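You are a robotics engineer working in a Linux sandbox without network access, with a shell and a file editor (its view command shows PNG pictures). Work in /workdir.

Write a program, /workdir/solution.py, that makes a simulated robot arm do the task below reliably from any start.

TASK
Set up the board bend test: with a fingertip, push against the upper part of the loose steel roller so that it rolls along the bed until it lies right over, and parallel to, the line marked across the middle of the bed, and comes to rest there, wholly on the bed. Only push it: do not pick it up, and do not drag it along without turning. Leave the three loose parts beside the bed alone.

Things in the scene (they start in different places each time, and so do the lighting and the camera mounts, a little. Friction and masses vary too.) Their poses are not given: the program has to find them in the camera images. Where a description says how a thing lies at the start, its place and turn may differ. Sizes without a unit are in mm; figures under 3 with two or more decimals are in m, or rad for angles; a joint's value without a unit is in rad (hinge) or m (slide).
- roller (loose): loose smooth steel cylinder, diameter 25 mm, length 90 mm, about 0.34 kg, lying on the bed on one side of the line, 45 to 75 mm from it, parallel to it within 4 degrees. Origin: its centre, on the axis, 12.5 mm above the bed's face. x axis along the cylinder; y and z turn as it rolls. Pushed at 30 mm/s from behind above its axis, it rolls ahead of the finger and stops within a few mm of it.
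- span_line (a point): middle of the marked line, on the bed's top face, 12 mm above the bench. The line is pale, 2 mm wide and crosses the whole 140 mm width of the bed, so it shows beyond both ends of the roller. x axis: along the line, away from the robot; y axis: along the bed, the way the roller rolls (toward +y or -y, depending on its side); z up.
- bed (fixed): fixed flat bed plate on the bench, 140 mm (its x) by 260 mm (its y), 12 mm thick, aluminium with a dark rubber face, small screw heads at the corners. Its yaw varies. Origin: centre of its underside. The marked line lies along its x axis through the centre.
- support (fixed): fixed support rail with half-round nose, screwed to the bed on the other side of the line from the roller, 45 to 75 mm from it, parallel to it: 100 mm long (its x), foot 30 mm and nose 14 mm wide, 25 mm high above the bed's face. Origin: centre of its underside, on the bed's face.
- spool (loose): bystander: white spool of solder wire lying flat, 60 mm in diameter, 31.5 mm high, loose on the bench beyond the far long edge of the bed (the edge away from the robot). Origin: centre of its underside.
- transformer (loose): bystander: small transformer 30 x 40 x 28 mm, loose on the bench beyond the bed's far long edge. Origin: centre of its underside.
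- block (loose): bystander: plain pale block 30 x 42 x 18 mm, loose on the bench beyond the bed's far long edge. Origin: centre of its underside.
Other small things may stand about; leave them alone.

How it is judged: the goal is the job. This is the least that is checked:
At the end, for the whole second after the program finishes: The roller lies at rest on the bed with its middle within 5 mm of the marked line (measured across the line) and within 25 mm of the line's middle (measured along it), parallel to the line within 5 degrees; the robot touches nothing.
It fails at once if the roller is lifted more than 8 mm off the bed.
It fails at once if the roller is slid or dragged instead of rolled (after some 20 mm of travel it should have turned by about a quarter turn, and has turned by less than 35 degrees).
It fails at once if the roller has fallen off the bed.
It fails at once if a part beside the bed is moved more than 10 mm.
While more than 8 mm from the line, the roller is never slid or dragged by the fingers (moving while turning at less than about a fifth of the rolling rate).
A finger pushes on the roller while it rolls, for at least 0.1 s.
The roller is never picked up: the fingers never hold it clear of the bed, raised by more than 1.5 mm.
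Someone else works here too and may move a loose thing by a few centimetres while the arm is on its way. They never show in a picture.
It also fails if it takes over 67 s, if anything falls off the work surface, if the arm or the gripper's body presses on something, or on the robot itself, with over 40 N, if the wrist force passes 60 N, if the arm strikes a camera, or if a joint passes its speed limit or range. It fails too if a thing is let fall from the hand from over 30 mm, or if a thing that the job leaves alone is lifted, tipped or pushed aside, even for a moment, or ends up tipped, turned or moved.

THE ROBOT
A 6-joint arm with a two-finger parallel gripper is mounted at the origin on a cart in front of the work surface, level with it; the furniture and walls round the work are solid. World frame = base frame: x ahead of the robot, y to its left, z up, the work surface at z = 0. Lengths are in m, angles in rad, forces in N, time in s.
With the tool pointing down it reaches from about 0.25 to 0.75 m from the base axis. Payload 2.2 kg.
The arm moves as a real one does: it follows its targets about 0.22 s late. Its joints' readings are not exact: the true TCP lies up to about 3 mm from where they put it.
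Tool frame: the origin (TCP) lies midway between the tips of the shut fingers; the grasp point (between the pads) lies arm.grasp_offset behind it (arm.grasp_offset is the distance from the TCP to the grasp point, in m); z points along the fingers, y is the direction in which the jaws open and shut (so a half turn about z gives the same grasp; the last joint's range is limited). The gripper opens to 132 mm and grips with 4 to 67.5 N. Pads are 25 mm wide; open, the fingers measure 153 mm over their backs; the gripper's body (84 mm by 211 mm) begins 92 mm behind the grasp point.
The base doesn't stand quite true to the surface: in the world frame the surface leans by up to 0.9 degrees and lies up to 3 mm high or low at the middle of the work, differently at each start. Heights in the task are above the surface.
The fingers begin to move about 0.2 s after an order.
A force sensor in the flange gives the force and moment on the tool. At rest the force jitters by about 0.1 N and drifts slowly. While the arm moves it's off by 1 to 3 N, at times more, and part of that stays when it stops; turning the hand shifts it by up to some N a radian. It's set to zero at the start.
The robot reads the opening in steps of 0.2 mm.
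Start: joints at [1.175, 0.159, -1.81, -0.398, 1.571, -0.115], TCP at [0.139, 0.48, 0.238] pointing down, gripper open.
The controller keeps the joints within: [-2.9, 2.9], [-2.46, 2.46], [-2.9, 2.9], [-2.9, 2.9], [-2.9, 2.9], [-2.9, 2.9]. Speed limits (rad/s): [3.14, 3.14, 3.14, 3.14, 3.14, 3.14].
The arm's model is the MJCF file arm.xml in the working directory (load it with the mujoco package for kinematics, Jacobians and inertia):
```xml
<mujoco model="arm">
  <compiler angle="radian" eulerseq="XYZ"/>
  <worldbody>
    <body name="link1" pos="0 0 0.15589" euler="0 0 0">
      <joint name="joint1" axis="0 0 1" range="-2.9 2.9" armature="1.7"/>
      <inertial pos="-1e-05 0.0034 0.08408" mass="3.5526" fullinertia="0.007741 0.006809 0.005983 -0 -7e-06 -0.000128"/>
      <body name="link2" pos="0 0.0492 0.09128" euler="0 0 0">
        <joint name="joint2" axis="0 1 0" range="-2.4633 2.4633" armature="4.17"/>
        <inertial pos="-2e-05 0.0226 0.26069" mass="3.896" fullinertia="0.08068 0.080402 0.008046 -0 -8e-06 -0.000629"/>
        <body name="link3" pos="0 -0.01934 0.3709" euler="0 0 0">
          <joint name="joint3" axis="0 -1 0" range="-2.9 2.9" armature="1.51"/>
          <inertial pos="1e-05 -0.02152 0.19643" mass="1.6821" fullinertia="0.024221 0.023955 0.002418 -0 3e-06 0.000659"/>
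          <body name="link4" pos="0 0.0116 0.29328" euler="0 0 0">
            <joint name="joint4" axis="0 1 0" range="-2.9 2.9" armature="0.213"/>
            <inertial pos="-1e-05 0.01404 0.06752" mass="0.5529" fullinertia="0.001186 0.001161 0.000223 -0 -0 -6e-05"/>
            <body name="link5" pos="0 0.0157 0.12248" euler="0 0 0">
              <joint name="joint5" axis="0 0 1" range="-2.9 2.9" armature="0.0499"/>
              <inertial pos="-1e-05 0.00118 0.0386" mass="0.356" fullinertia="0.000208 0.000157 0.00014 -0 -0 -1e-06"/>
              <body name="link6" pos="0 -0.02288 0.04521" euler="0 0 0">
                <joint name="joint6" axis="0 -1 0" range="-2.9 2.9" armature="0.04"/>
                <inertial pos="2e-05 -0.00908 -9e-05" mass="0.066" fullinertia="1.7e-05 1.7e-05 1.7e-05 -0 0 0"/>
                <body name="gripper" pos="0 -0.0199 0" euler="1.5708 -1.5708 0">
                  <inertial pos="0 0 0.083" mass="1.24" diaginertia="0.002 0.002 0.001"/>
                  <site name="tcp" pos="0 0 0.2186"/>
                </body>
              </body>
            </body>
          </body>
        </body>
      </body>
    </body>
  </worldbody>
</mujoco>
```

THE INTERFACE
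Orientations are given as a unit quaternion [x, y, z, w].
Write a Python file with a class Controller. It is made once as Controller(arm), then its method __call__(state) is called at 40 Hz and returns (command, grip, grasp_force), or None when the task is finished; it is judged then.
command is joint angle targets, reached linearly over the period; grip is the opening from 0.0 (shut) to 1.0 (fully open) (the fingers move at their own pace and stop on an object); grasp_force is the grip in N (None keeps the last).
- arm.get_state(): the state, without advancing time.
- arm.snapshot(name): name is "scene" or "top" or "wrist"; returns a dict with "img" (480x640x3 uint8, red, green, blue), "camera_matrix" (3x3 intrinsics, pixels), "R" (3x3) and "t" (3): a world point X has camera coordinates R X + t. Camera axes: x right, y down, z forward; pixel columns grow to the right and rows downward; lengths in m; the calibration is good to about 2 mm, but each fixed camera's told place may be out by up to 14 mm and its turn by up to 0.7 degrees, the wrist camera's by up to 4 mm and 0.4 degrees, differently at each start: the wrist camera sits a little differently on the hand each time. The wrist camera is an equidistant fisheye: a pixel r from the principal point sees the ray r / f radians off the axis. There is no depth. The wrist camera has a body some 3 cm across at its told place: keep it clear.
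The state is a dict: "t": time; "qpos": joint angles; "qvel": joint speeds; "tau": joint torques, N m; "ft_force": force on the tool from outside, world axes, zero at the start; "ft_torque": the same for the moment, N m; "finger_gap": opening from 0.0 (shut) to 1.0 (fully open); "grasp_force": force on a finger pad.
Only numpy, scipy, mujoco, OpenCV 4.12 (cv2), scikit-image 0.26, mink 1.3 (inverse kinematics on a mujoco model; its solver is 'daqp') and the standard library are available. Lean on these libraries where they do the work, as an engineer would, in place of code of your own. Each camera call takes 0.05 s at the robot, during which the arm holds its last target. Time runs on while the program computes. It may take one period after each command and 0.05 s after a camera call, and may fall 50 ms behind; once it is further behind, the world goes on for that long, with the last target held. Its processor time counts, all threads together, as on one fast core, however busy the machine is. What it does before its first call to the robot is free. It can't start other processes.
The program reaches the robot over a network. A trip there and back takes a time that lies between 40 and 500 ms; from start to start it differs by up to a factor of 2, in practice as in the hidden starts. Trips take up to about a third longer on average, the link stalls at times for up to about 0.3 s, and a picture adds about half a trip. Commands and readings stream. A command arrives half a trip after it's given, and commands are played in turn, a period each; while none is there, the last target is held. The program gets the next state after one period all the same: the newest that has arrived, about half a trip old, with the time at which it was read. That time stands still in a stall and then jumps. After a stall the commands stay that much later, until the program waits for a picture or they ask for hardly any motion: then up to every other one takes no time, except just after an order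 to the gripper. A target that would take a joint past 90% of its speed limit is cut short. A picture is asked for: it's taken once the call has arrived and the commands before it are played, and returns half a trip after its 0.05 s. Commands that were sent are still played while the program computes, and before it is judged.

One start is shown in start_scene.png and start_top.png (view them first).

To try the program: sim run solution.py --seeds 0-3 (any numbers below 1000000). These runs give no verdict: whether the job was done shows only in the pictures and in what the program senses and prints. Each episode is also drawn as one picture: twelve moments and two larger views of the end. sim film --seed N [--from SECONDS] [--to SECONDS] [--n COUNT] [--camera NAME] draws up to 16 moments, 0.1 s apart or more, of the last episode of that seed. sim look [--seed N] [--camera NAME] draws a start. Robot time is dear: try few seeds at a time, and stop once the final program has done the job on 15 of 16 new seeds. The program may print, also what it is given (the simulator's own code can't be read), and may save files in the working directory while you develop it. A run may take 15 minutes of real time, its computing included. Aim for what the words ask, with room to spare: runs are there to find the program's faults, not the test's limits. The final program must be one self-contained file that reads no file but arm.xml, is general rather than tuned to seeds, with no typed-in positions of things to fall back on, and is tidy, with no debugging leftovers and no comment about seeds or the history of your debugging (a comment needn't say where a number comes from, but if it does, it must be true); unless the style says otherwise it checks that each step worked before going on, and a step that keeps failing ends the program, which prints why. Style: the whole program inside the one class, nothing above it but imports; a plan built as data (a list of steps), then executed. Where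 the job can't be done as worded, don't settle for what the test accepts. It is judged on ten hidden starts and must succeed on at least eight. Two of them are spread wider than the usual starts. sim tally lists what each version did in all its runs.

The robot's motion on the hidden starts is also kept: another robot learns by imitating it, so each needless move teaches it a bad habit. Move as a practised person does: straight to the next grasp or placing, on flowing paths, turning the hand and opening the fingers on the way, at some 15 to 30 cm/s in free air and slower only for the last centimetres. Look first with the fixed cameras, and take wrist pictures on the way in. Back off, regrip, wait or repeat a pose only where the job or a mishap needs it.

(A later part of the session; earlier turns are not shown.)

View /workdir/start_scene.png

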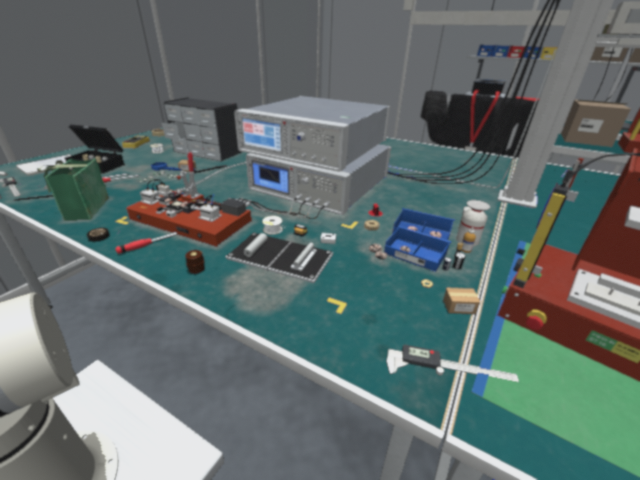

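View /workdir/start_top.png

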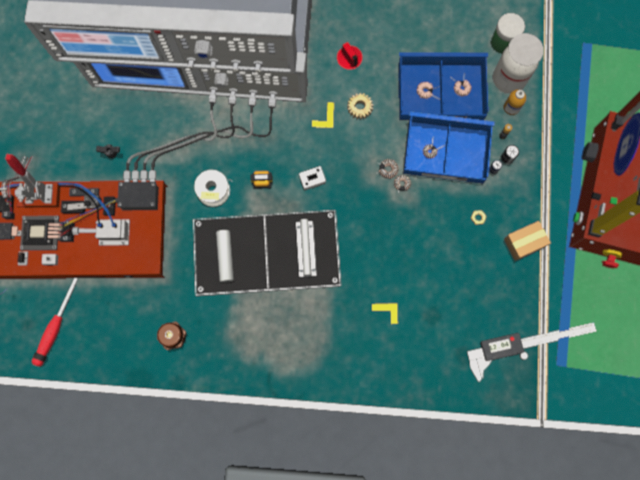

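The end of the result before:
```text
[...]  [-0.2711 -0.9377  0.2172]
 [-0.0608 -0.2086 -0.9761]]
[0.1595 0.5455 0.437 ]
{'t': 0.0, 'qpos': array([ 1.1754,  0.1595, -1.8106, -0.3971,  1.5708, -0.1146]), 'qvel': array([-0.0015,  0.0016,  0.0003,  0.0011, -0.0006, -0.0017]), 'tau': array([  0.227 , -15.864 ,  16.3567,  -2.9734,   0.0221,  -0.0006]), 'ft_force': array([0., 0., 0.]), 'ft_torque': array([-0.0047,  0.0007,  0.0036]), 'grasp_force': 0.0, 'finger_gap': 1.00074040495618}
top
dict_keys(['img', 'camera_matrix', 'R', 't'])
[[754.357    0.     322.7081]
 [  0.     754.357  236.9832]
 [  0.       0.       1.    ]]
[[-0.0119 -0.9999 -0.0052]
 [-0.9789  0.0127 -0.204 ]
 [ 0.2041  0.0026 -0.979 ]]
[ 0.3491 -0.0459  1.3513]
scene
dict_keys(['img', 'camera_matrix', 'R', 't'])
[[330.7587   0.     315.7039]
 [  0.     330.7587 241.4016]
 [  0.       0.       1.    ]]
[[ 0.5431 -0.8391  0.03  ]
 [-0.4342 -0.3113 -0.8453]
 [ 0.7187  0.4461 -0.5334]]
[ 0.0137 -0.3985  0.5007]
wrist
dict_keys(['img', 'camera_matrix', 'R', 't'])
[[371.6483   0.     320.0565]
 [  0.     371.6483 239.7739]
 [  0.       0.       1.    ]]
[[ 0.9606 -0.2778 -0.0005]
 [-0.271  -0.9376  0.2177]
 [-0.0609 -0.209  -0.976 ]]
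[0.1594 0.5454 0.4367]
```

```bash
cd /workdir; cat > k.py <<'E'
import pickle,glob,numpy as np,mujoco,cv2
np.set_printoptions(precision=4,suppress=True)
m=mujoco.MjModel.from_xml_path('arm.xml');D=mujoco.MjData(m)
def fk(q):
    D.qpos[:]=q;mujoco.mj_kinematics(m,D);return D.site_xpos[0].copy(),D.site_xmat[0].reshape(3,3).copy()
E
python -c "
from k import *
ims=[]
for f in sorted(glob.glob('data/g_*')):
    d=pickle.load(open(f,'rb')); p,R=fk(d['st']['qpos']); c=d['wrist']
    print(R.T@(-c['R'].T@c['t']-p), (R.T@c['R'].T).ravel())
    c=d['top']
    xs=np.arange(.85,.3,-.001);ys=np.arange(.3,-.3,-.001)
    X=np.stack([*np.meshgrid(xs,ys,indexing='ij'),np.full((len(xs),len(ys)),.012)],-1)
    u=(X@c['R'].T+c['t'])@c['camera_matrix'].T;u=(u[...,:2]/u[...,2:]).astype('f4')
    ims.append(cv2.remap(c['img'],u,None,cv2.INTER_CUBIC))
print(R)
cv2.imwrite('t.png',np.vstack([np.hstack(ims[:3]),np.hstack(ims[3:])])[...,::-1])
"
```

View /workdir/t.png

```text
[ 0.0684  0.0021 -0.1995] [-0.0007 -0.9766 -0.2151  1.     -0.0006 -0.0003  0.0002 -0.2151  0.9766]
[ 0.0683  0.002  -0.1993] [-0.0007 -0.9765 -0.2156  1.     -0.0006 -0.0004  0.0002 -0.2156  0.9765]
[ 0.0682  0.002  -0.1992] [-0.0007 -0.9765 -0.2157  1.     -0.0006 -0.0004  0.0003 -0.2157  0.9765]
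[ 0.0681  0.002  -0.1989] [-0.0007 -0.9763 -0.2163  1.     -0.0006 -0.0005  0.0003 -0.2163  0.9763]
[ 0.0684  0.0021 -0.1996] [-0.0007 -0.9766 -0.2151  1.     -0.0007 -0.0003  0.0002 -0.2151  0.9766]
[ 0.0682  0.002  -0.1989] [-0.0007 -0.9763 -0.2163  1.     -0.0006 -0.0005  0.0003 -0.2163  0.9763]
[[ 0.2771  0.9608 -0.0009]
 [ 0.9608 -0.2771 -0.002 ]
 [-0.0022 -0.0003 -1.    ]]
```

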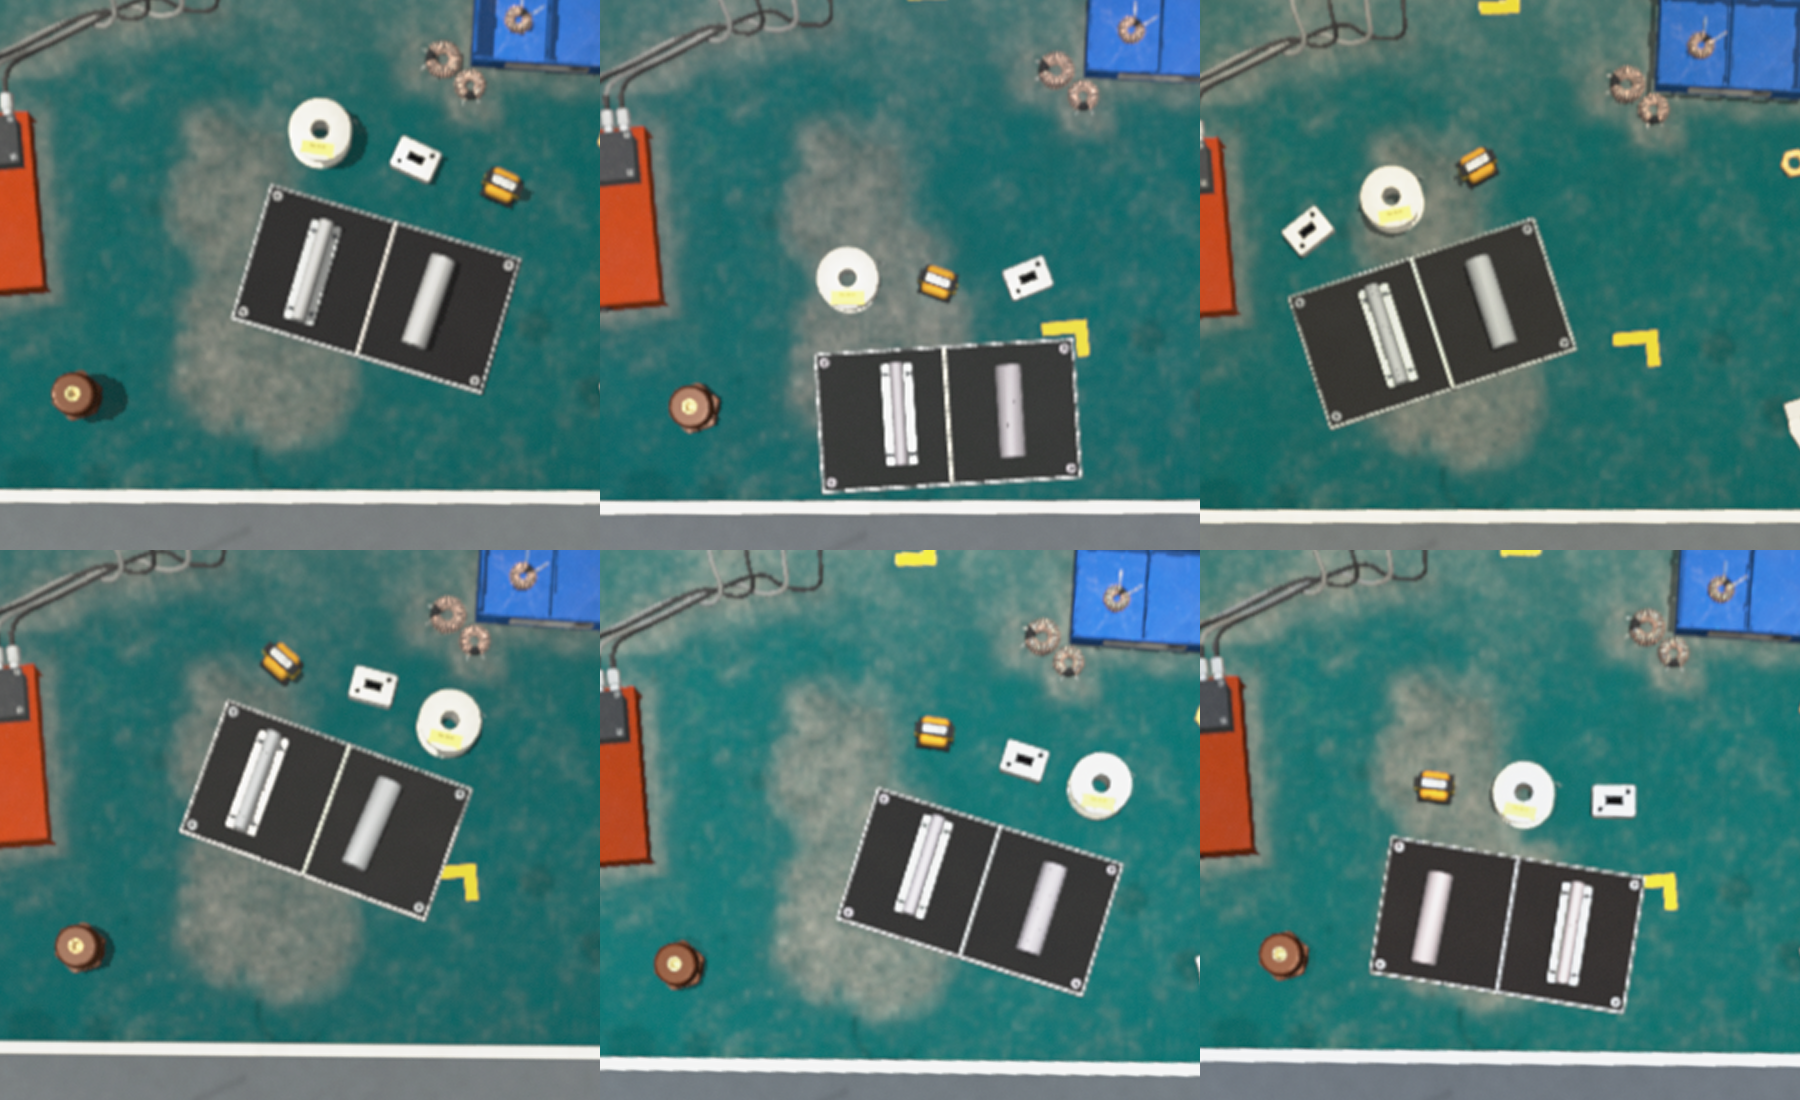

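```bash
cd /workdir; cat > explore.py <<'E'
import numpy as np, pickle, time, cv2, mujoco, mink
from scipy.spatial.transform import Rotation as Rot
def rect(c,xs,ys,z,yaw=0,o=(0,0)):
    X=np.stack([*np.meshgrid(xs,ys,indexing='ij'),np.full((len(xs),len(ys)),z)],-1)
    X=X@Rot.from_euler('z',yaw).as_matrix().T+[*o,0]
    u=(X@c['R'].T+c['t'])@c['camera_matrix'].T;u=(u[...,:2]/u[...,2:]).astype('f4')
    return cv2.remap(c['img'],u,None,cv2.INTER_LINEAR)
def bed(c):
    xs=np.arange(.2,.9,.003);ys=np.arange(-.45,.45,.003)
    im=rect(c,xs,ys,.012).astype('f4'); dark=np.clip((90-im.max(2))/30,0,1)
    g=np.arange(-55,56)*.003;A,B=np.meshgrid(g,g,indexing='ij');best=(-9,)
    for yaw in np.radians(np.arange(-60,61,2)):
        a=abs(A*np.cos(yaw)+B*np.sin(yaw));b=abs(-A*np.sin(yaw)+B*np.cos(yaw))
        i=(a<.067)&(b<.127);o=(a<.08)&(b<.14)&~i; i&=(a>.055)|(b>.1)
        r=cv2.matchTemplate(dark,(i/i.sum()-o/o.sum()).astype('f4'),cv2.TM_CCORR)
        k=np.unravel_index(r.argmax(),r.shape);best=max(best,(r.max(),xs[k[0]+55],ys[k[1]+55],yaw))
    _,x,y,yaw=best
    im=rect(c,np.arange(-.06,.06,.001),np.arange(-.11,.11,.001),.024,yaw,(x,y)).max(2)>110
    im[:,100:120]=0
    s=1 if im[:,110:].sum()<im[:,:110].sum() else -1
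    h=im.copy(); h[:,:110]&=s<0; h[:,110:]&=s>0
    i,j=np.nonzero(h)
    print(best,im[:,110:].sum(),im[:,:110].sum())
    return x,y,yaw,i.mean()*.001-.06,j.mean()*.001-.11
class Controller:
    def __init__(s, arm):
        s.arm=arm; s.m=mujoco.MjModel.from_xml_path('arm.xml'); s.c=mink.Configuration(s.m)
        s.task=mink.FrameTask('tcp','site',1,.3); s.g=s.run(); s.log=[];s.pics=[]
    def ik(s,p,yaw):
        R=Rot.from_euler('xz',[np.pi,yaw]).as_matrix()
        s.task.set_target(mink.SE3.from_rotation_and_translation(mink.SO3.from_matrix(R),p))
        for _ in range(3): s.c.integrate_inplace(mink.solve_ik(s.c,[s.task],1,'daqp',1e-8),1)
        return s.c.q.copy()
    def go(s,P,T):
        P0=s.P;n=int(T*40)
        for i in range(1,n+1):
            u=i/n;u=u**3*(10-15*u+6*u*u);s.P=P0+(np.array(P)-P0)*u
            yield s.ik(s.P[:3],s.P[3]),s.grip,20
    def snap(s,n='wrist'):
        c=s.arm.snapshot(n);c['st']=s.arm.get_state();c['n']=n;s.pics.append(c);return c
    def run(s):
        x,y,yaw,ra,rb=bed(s.snap('top'));s.snap();s.grip=0
        s.c.update(s.st['qpos']);T=s.c.get_transform_frame_to_world('tcp','site');R=T.rotation().as_matrix()
        s.P=np.r_[T.translation(),np.arctan2(R[1,0],R[0,0])]
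        W=lambda a,b,z:[x+a*np.cos(yaw)-b*np.sin(yaw),y+a*np.sin(yaw)+b*np.cos(yaw),z,yaw]
        sg=np.sign(rb)
        yield from s.go(W(ra,rb+sg*.035,.13),2.5); s.snap()
        yield from s.go(s.P,.6); s.snap()
        yield from s.go(W(ra,rb+sg*.035,.06),1); yield from s.go(s.P,.6); s.snap()
        yield from s.go(W(ra,sg*.025,.05),1); yield from s.go(s.P,.6); s.snap();s.snap('scene');s.snap('top')
        yield from s.go(s.P+[0,0,0,-sg*np.pi/2],1.5); yield from s.go(s.P,.6); s.snap();s.snap('scene')
        pickle.dump((s.pics,s.log,(x,y,yaw,ra,rb)),open('data/e_%d.pkl'%int(time.time()*1000),'wb'))
    def __call__(s, st):
        s.st=st;r=next(s.g,None);s.log.append((st,getattr(s,'P',None)));return r
E
python -c "
from explore import *;import glob
for f in sorted(glob.glob('data/g_*')): print(bed(pickle.load(open(f,'rb'))['top']))
" && sim run explore.py --seeds 0; python -c "
from k import *
p,l,b=pickle.load(open(sorted(glob.glob('data/e_*'))[-1],'rb'))
w=[c['img'] for c in p if c['n']=='wrist']
cv2.imwrite('t.png',np.vstack([np.hstack(w[:3]),np.hstack(w[3:])])[...,::-1])
"
```

View /workdir/t.png

```text
(np.float32(0.8606127), np.float64(0.5630000000000004), np.float64(-0.07499999999999968), np.float64(-0.2792526803190927)) 3202 2222
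(np.float64(0.5630000000000004), np.float64(-0.07499999999999968), np.float64(-0.2792526803190927), np.float64(0.00020477047704770684), np.float64(-0.05367956795679568))
(np.float32(0.81497824), np.float64(0.4340000000000002), np.float64(-0.047999999999999654), np.float64(0.06981317007977318)) 3375 2241
(np.float64(0.4340000000000002), np.float64(-0.047999999999999654), np.float64(0.06981317007977318), np.float64(0.0007617135207496697), np.float64(-0.061603748326639896))
(np.float32(0.82567364), np.float64(0.5270000000000004), np.float64(0.06900000000000045), np.float64(0.3141592653589793)) 3318 2193
(np.float64(0.5270000000000004), np.float64(0.06900000000000045), np.float64(0.3141592653589793), np.float64(0.0016092111263109887), np.float64(-0.06353944368445053))
(np.float32(0.84062433), np.float64(0.5900000000000003), np.float64(-0.026999999999999635), np.float64(-0.3490658503988659)) 3426 2287
(np.float64(0.5900000000000003), np.float64(-0.026999999999999635), np.float64(-0.3490658503988659), np.float64(0.001766506340183653), np.float64(-0.046072584171403586))
(np.float32(0.7796157), np.float64(0.5090000000000003), np.float64(-0.08099999999999968), np.float64(-0.3141592653589793)) 3329 2273
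(np.float64(0.5090000000000003), np.float64(-0.08099999999999968), np.float64(-0.3141592653589793), np.float64(0.0015059392872855334), np.float64(-0.061932688077430714))
(np.float32(0.80170876), np.float64(0.47600000000000026), np.float64(-0.005999999999999617), np.float64(-0.13962634015954636)) 2251 3310
(np.float64(0.47600000000000026), np.float64(-0.005999999999999617), np.float64(-0.13962634015954636), np.float64(-0.004651266103953798), np.float64(0.07338605064415817))
seed 0: ran (12.01 s, 0.05 s of it while the program computed)
  peaks (forces smoothed over 0.04 s; joint_speed as a share of its limit): {'wrist_N': 1.05, 'joint_speed': 0.59}
  printed:
    (np.float32(0.84062433), np.float64(0.5900000000000003), np.float64(-0.026999999999999635), np.float64(-0.3490658503988659)) 3426 2287
seed 0 drawn, picture: /workdir/pics/film_7_0.png
1 run
```

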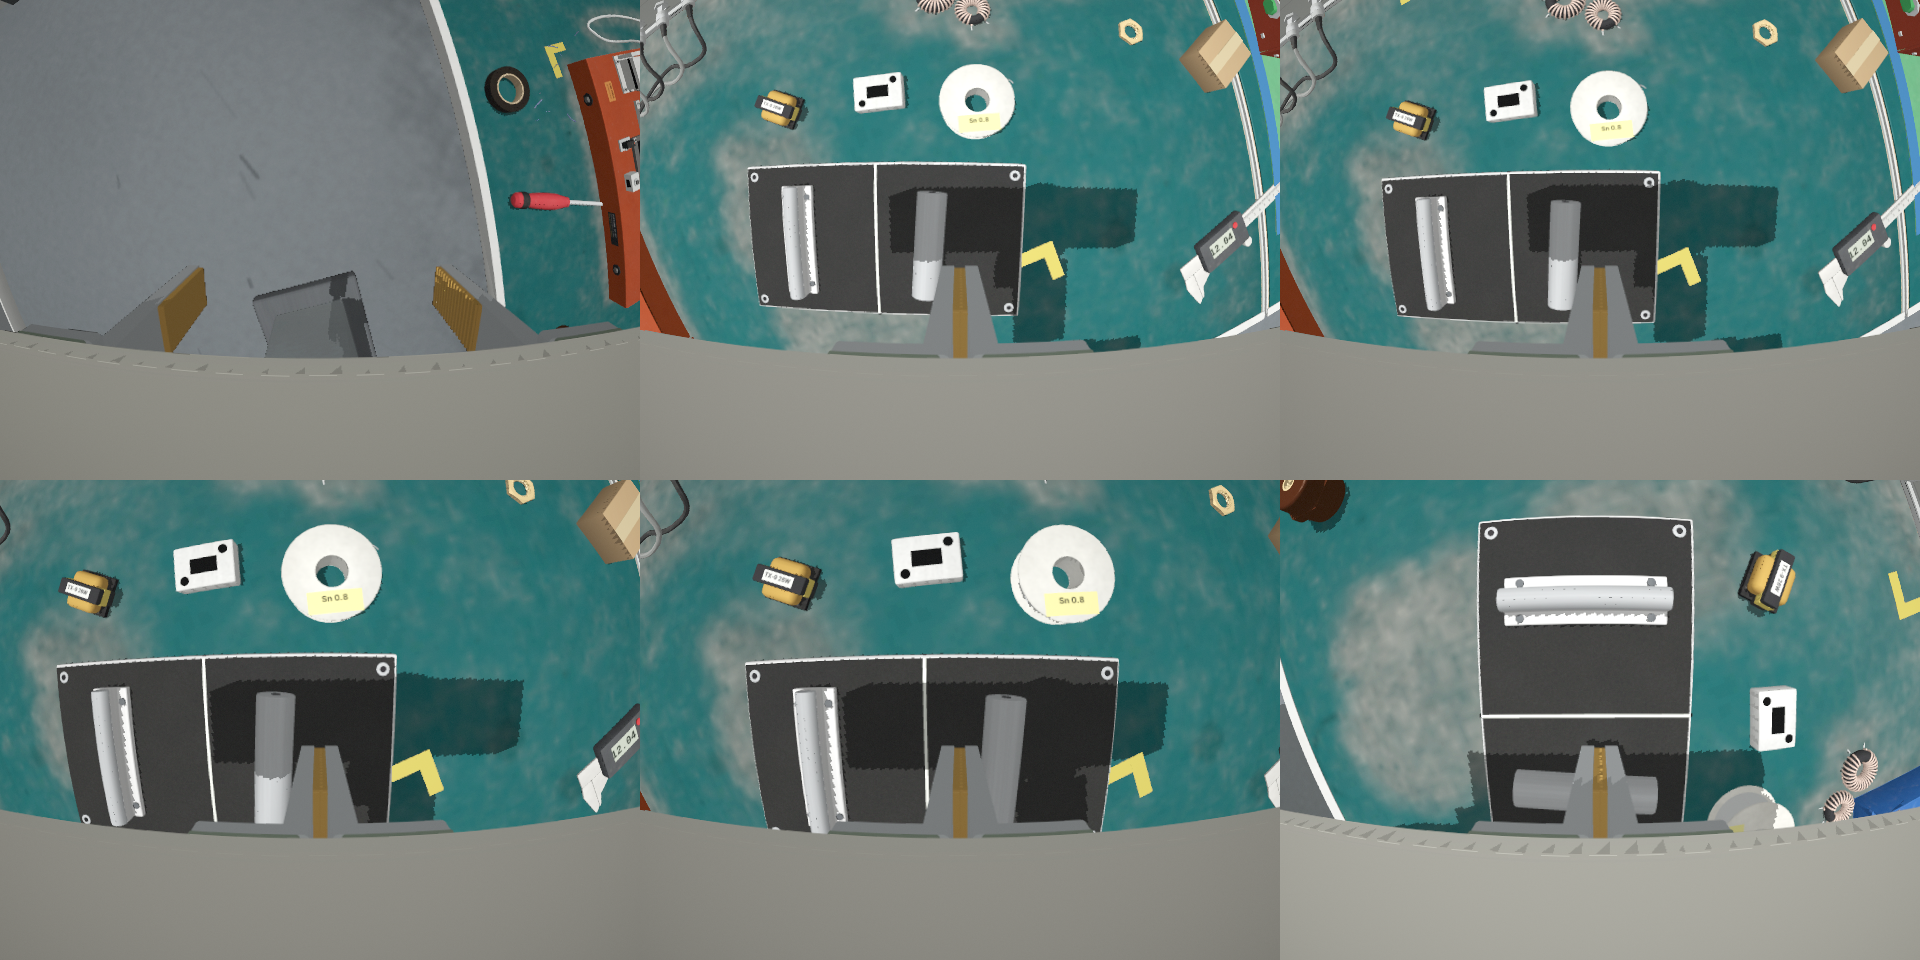

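```bash
cd /workdir; python -c "
from k import *
p,l,b=pickle.load(open(sorted(glob.glob('data/e_*'))[-1],'rb'))
w=[c['img'] for c in p if c['n']=='wrist']
z=lambda im,x,y:cv2.resize(im[y:y+130,x:x+130],None,fx=5,fy=5,interpolation=cv2.INTER_NEAREST)
cv2.imwrite('t.png',np.vstack([np.hstack([z(w[0],110,240),z(w[0],400,240),z(w[3],245,240)]),np.hstack([z(w[3],190,160),z(w[3],290,160),z(w[5],255,220)])])[...,::-1])
for c in p:
  if c['n']=='wrist':
    P,R=fk(c['st']['qpos']);print(c['st']['t'],P,R.T@(-c['R'].T@c['t']-P),(R.T@c['R'].T).ravel(),c['st']['finger_gap'])
for st,P in l[::6]:
  if P is not None: print(round(st['t'],3),P,(fk(st['qpos'])[0]-P[:3])*1000,st['ft_force'],round(st['finger_gap'],3))
"
```

View /workdir/t.png

View /workdir/pics/film_7_0.png

```text
0.4333 [0.1384 0.48   0.2376] [ 0.0681  0.002  -0.1989] [-0.0007 -0.9763 -0.2163  1.     -0.0006 -0.0005  0.0003 -0.2163  0.9763] 1.00074040495618
3.1667 [ 0.5614 -0.101   0.1316] [ 0.0636 -0.0012 -0.2007] [ 0.0097 -0.9767 -0.2143  1.      0.0096  0.0017  0.0004 -0.2143  0.9768] 0.003112722877002115
3.9917 [ 0.5639 -0.1038  0.13  ] [ 0.0681  0.002  -0.1989] [-0.0007 -0.9763 -0.2163  1.     -0.0006 -0.0005  0.0003 -0.2163  0.9763] 0.003112722877002115
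5.8333 [ 0.564  -0.1038  0.0601] [ 0.0682  0.002  -0.199 ] [-0.0007 -0.9764 -0.2162  1.     -0.0006 -0.0005  0.0003 -0.2162  0.9764] 0.003112722877002115
7.65 [ 0.5832 -0.0512  0.0501] [ 0.0682  0.0021 -0.1989] [-0.0008 -0.9763 -0.2163  1.     -0.0007 -0.0005  0.0003 -0.2163  0.9763] 0.003112722877002115
10.425 [ 0.5832 -0.0511  0.0501] [ 0.0681  0.002  -0.1989] [-0.0011 -0.9763 -0.2163  1.     -0.001  -0.0006  0.0003 -0.2163  0.9763] 0.003112722877002115
0.0 [0.1384 0.4799 0.2376 1.29  ] [-0.0042  0.0058  0.0011] [0. 0. 0.] 1.001
0.583 [0.1397 0.4782 0.2373 1.285 ] [-1.3205  1.7951  0.3224] [-0.122   0.1438 -0.2786] 1.001
0.733 [0.146  0.4695 0.2357 1.2607] [-7.6207 10.4536  1.9252] [-0.1381  0.0828 -0.1437] 1.001
0.892 [0.1599 0.4505 0.2322 1.2072] [-21.2459  28.1998   4.1181] [-0.6515  0.1566 -0.5362] 0.786
1.033 [0.1824 0.4195 0.2265 1.1203] [-38.5581  51.6633   8.3394] [-0.1625  1.4428  0.8462] 0.487
1.183 [0.2135 0.3769 0.2186 1.0006] [-56.8479  77.824   13.8641] [0.4625 0.139  0.0942] 0.167
1.333 [0.252  0.3241 0.2089 0.8524] [-74.8676 103.716   18.8123] [-1.1977  0.9998 -0.4919] 0.008
1.483 [0.296  0.2637 0.1977 0.6828] [-91.137  127.3879  23.2559] [2.0624 0.8833 1.0774] 0.003
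1.633 [0.3432 0.199  0.1858 0.5012] [-102.5957  145.1851   26.5739] [ 3.0072 -0.5908  2.1474] 0.003
1.783 [0.3908 0.1337 0.1738 0.3178] [-108.123   155.0892   28.3313] [ 0.7033 -0.398  -0.9781] 0.003
1.942 [0.4361 0.0715 0.1623 0.1432] [-104.7911  153.1899   30.4551] [ 7.9177 -3.3474 -0.2989] 0.003
2.083 [ 0.4767  0.0159  0.1521 -0.0131] [-102.854   148.7109   29.1167] [ 5.7406 -4.8482 -0.2707] 0.003
2.233 [ 0.5104 -0.0304  0.1435 -0.143 ] [-93.4533 132.7127  25.0167] [ 6.9355 -5.0645  0.6847] 0.003
2.383 [ 0.5359 -0.0653  0.1371 -0.2411] [-77.3114 109.9741  21.7512] [ 6.5655 -9.1355 -1.3789] 0.003
2.533 [ 0.5526 -0.0883  0.1329 -0.3054] [-58.5676  82.5444  17.115 ] [ 3.7876 -9.7535  0.3231] 0.003
2.683 [ 0.5612 -0.1001  0.1307 -0.3387] [-37.5723  53.7676  13.1153] [  7.6382 -10.3836  -1.1647] 0.003
2.833 [ 0.5638 -0.1036  0.13   -0.3486] [-20.728   28.6095   8.2346] [  8.0822 -10.0318  -0.1713] 0.003
3.217 [ 0.5639 -0.1038  0.13   -0.3491] [-1.7586  1.9645  1.1198] [  7.1681 -11.7611   0.4165] 0.003
3.367 [ 0.5639 -0.1038  0.13   -0.3491] [-0.6295  0.7807  0.3824] [  6.7796 -11.8012   0.1305] 0.003
3.517 [ 0.5639 -0.1038  0.13   -0.3491] [-0.2093  0.3794  0.1667] [  6.598  -10.9634  -0.1501] 0.003
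3.667 [ 0.5639 -0.1038  0.13   -0.3491] [-0.0821  0.1876  0.0556] [  6.8746 -11.1007  -0.2676] 0.003
4.042 [ 0.5639 -0.1038  0.1297 -0.3491] [-0.0112  0.0127  0.2625] [  6.9557 -10.8868  -0.0559] 0.003
4.192 [ 0.5639 -0.1038  0.1245 -0.3491] [-0.0011  0.0108  5.5273] [  6.4617 -11.1596  -0.1108] 0.003
4.342 [ 0.5639 -0.1038  0.1107 -0.3491] [-0.0973  0.0302 18.7584] [  6.6351 -11.282   -0.2337] 0.003
4.492 [ 0.5639 -0.1038  0.0917 -0.3491] [ 1.7284 -0.4953 35.1297] [  7.317  -10.8144   0.6144] 0.003
4.642 [ 0.5639 -0.1038  0.0738 -0.3491] [ 1.734  -0.4936 41.4131] [  8.1436 -11.3955   0.2018] 0.003
4.792 [ 0.5639 -0.1038  0.0628 -0.3491] [ 0.7888 -0.2218 34.718 ] [  6.7268 -11.6013  -0.3531] 0.003
4.942 [ 0.5639 -0.1038  0.06   -0.3491] [ 0.5506 -0.1561 20.3968] [  7.8896 -11.1074   0.5549] 0.003
5.092 [ 0.5639 -0.1038  0.06   -0.3491] [ 0.1223 -0.0357  7.943 ] [  6.7711 -11.1221  -1.1508] 0.003
5.242 [ 0.5639 -0.1038  0.06   -0.3491] [0.0135 0.0001 2.3069] [  7.258  -11.7021   0.0353] 0.003
5.392 [ 0.5639 -0.1038  0.06   -0.3491] [ 0.1934 -0.0507  0.8985] [  6.9791 -10.9885  -0.0363] 0.003
5.542 [ 0.5639 -0.1038  0.06   -0.3491] [ 0.1672 -0.0425  0.432 ] [  7.2947 -11.5643  -0.1901] 0.003
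5.925 [ 0.5642 -0.1029  0.0598 -0.3491] [-0.2779 -0.8529  0.215 ] [  7.4656 -11.214    0.1403] 0.003
6.075 [ 0.5665 -0.0969  0.0587 -0.3491] [-2.5034 -6.9366  1.3391] [  7.1235 -11.4289   0.2177] 0.003
6.225 [ 0.5709 -0.0847  0.0564 -0.3491] [ -6.9851 -19.0303   3.2585] [  6.9919 -11.817   -0.0861] 0.003
6.375 [ 0.5762 -0.0701  0.0536 -0.3491] [-12.2945 -30.9407   4.0628] [  7.6341 -12.0713  -0.264 ] 0.003
6.525 [ 0.5806 -0.058   0.0513 -0.3491] [-13.9592 -31.4741   3.4712] [  6.1054 -12.7711  -0.6009] 0.003
6.675 [ 0.5828 -0.0519  0.0502 -0.3491] [ -9.2282 -23.4032   3.556 ] [  7.2851 -11.5868   0.5255] 0.003
6.825 [ 0.5831 -0.0511  0.05   -0.3491] [ -4.5839 -11.4624   1.77  ] [  8.1119 -11.4013   0.0617] 0.003
6.983 [ 0.5831 -0.0511  0.05   -0.3491] [-1.5022 -3.4491  0.492 ] [  7.1128 -11.0367   0.1562] 0.003
7.125 [ 0.5831 -0.0511  0.05   -0.3491] [-0.4375 -0.958   0.154 ] [  6.7841 -11.3662   0.3195] 0.003
7.275 [ 0.5831 -0.0511  0.05   -0.3491] [-0.0723 -0.3585  0.1081] [  7.3293 -11.2135  -0.416 ] 0.003
7.425 [ 0.5831 -0.0511  0.05   -0.349 ] [ 0.0406 -0.2183  0.0953] [  7.0681 -11.3695  -0.4607] 0.003
8.242 [ 0.5831 -0.0511  0.05   -0.3283] [ 0.1072 -0.013   0.0666] [  7.3323 -11.2612   0.0749] 0.003
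8.392 [ 0.5831 -0.0511  0.05   -0.2367] [ 0.1071 -0.0173  0.0712] [  7.297  -11.5575  -0.1532] 0.003
8.542 [ 0.5831 -0.0511  0.05   -0.0572] [ 0.1051 -0.0183  0.0624] [  7.4599 -11.0378  -0.1502] 0.003
8.692 [ 0.5831 -0.0511  0.05    0.1954] [ 0.1074 -0.0241  0.0701] [  7.0071 -10.8566  -0.0745] 0.003
8.842 [ 0.5831 -0.0511  0.05    0.4854] [ 0.1068 -0.0184  0.0683] [ 6.8698 -9.1016 -0.5681] 0.003
8.992 [ 0.5831 -0.0511  0.05    0.7677] [ 0.1083 -0.0193  0.0698] [ 6.7053 -8.3487  1.4192] 0.003
9.142 [ 0.5831 -0.0511  0.05    0.9991] [ 0.1102 -0.0186  0.0757] [ 7.165  -4.9686  0.9273] 0.003
9.292 [ 0.5831 -0.0511  0.05    1.1496] [ 0.1088 -0.0162  0.072 ] [ 5.7044 -3.2163 -1.0352] 0.003
9.442 [ 0.5831 -0.0511  0.05    1.2137] [ 0.1061 -0.0147  0.0666] [ 2.8899 -0.8027  1.5739] 0.003
9.592 [ 0.5831 -0.0511  0.05    1.2217] [ 0.1038 -0.0127  0.0676] [ 3.0283 -1.0506  0.7009] 0.003
9.742 [ 0.5831 -0.0511  0.05    1.2217] [ 0.1067 -0.0122  0.0727] [ 0.6344 -0.3455 -0.0241] 0.003
9.892 [ 0.5831 -0.0511  0.05    1.2217] [ 0.1022 -0.0167  0.0643] [-0.0339 -0.5923  0.0406] 0.003
10.05 [ 0.5831 -0.0511  0.05    1.2217] [ 0.1015 -0.0154  0.0648] [ 0.1642 -0.2538 -0.1781] 0.003
```

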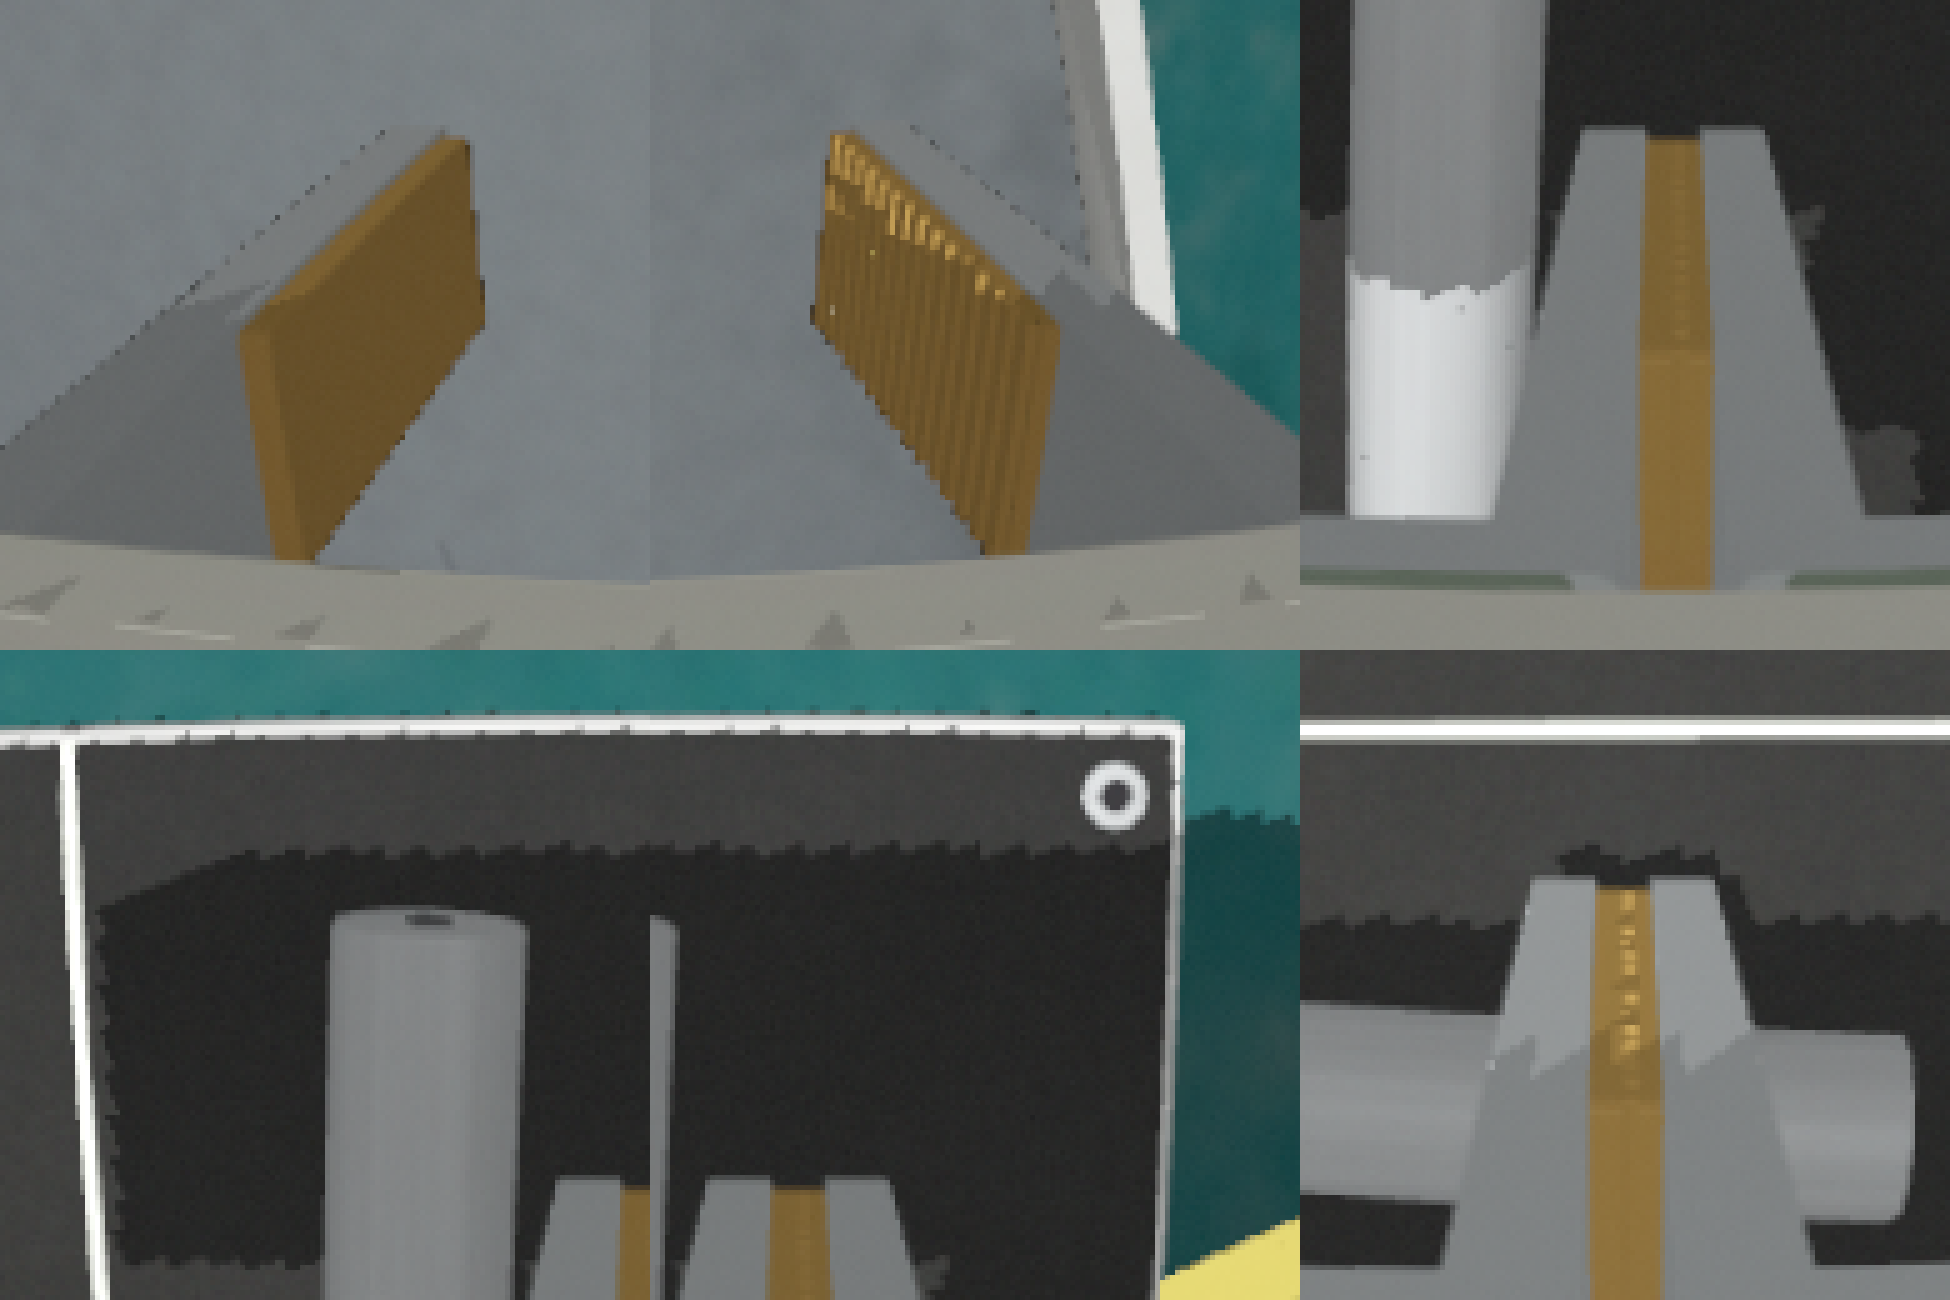

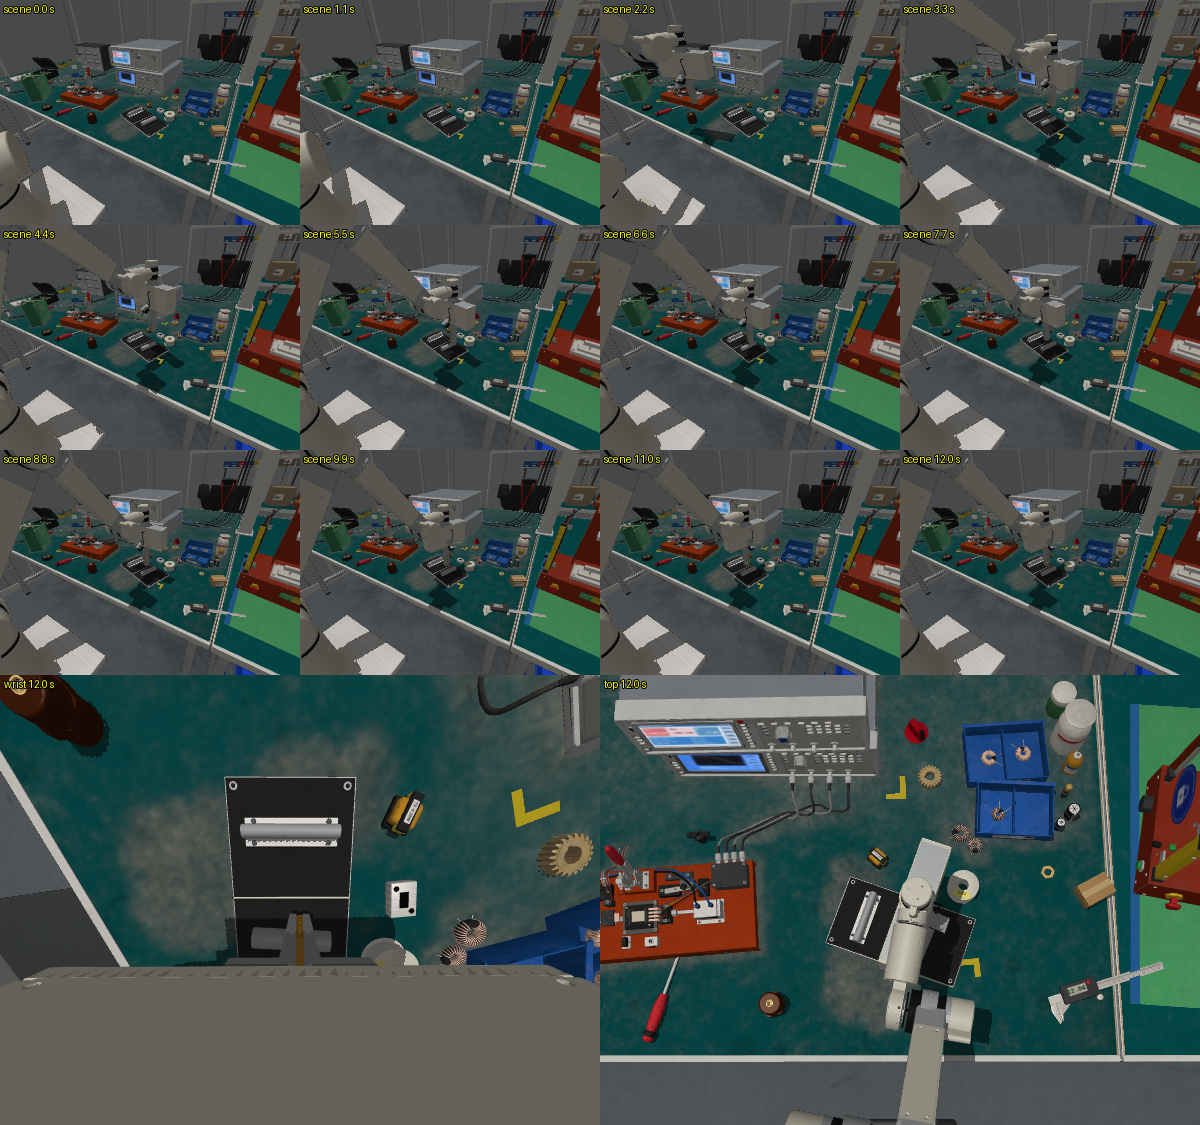

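```bash
cd /workdir; cat > pads.py <<'E'
from k import *
np.set_printoptions(precision=2,suppress=True,linewidth=150)
ims=[]
for f in sorted(glob.glob('data/g_*')):
    d=pickle.load(open(f,'rb'));c=d['wrist'];im=c['img'].astype('f4')
    o=(im[...,0]-im[...,2])/(im[...,0]+im[...,2]+1)
    Rc=np.array([[-0.0007,-0.9763,-0.2163],[1,-.0006,-.0005],[.0003,-.2163,.9763]]);C=np.array([.0681,.002,-.1989])
    row=[]
    for s in(-1,1):
        x,z=np.meshgrid(np.arange(.03,-.03,-.0002),np.arange(-.06,.01,.0002),indexing='ij')
        X=(np.stack([x,0*x+s*.066,z],-1)-C)@Rc;r=np.hypot(X[...,0],X[...,1]);K=c['camera_matrix']
        u=(X[...,:2]*(np.arctan2(r,X[...,2])/r*K[0,0])[...,None]+K[:2,2]).astype('f4')
        w=cv2.remap(c['img'],u,None,cv2.INTER_LINEAR);w[150,::4]=255;w[::4,300]=255;row.append(w)
    ims.append(np.hstack(row))
cv2.imwrite('t.png',np.hstack([np.vstack(ims[:3]),np.vstack(ims[3:])])[...,::-1])
E
python pads.py
```

View /workdir/t.png

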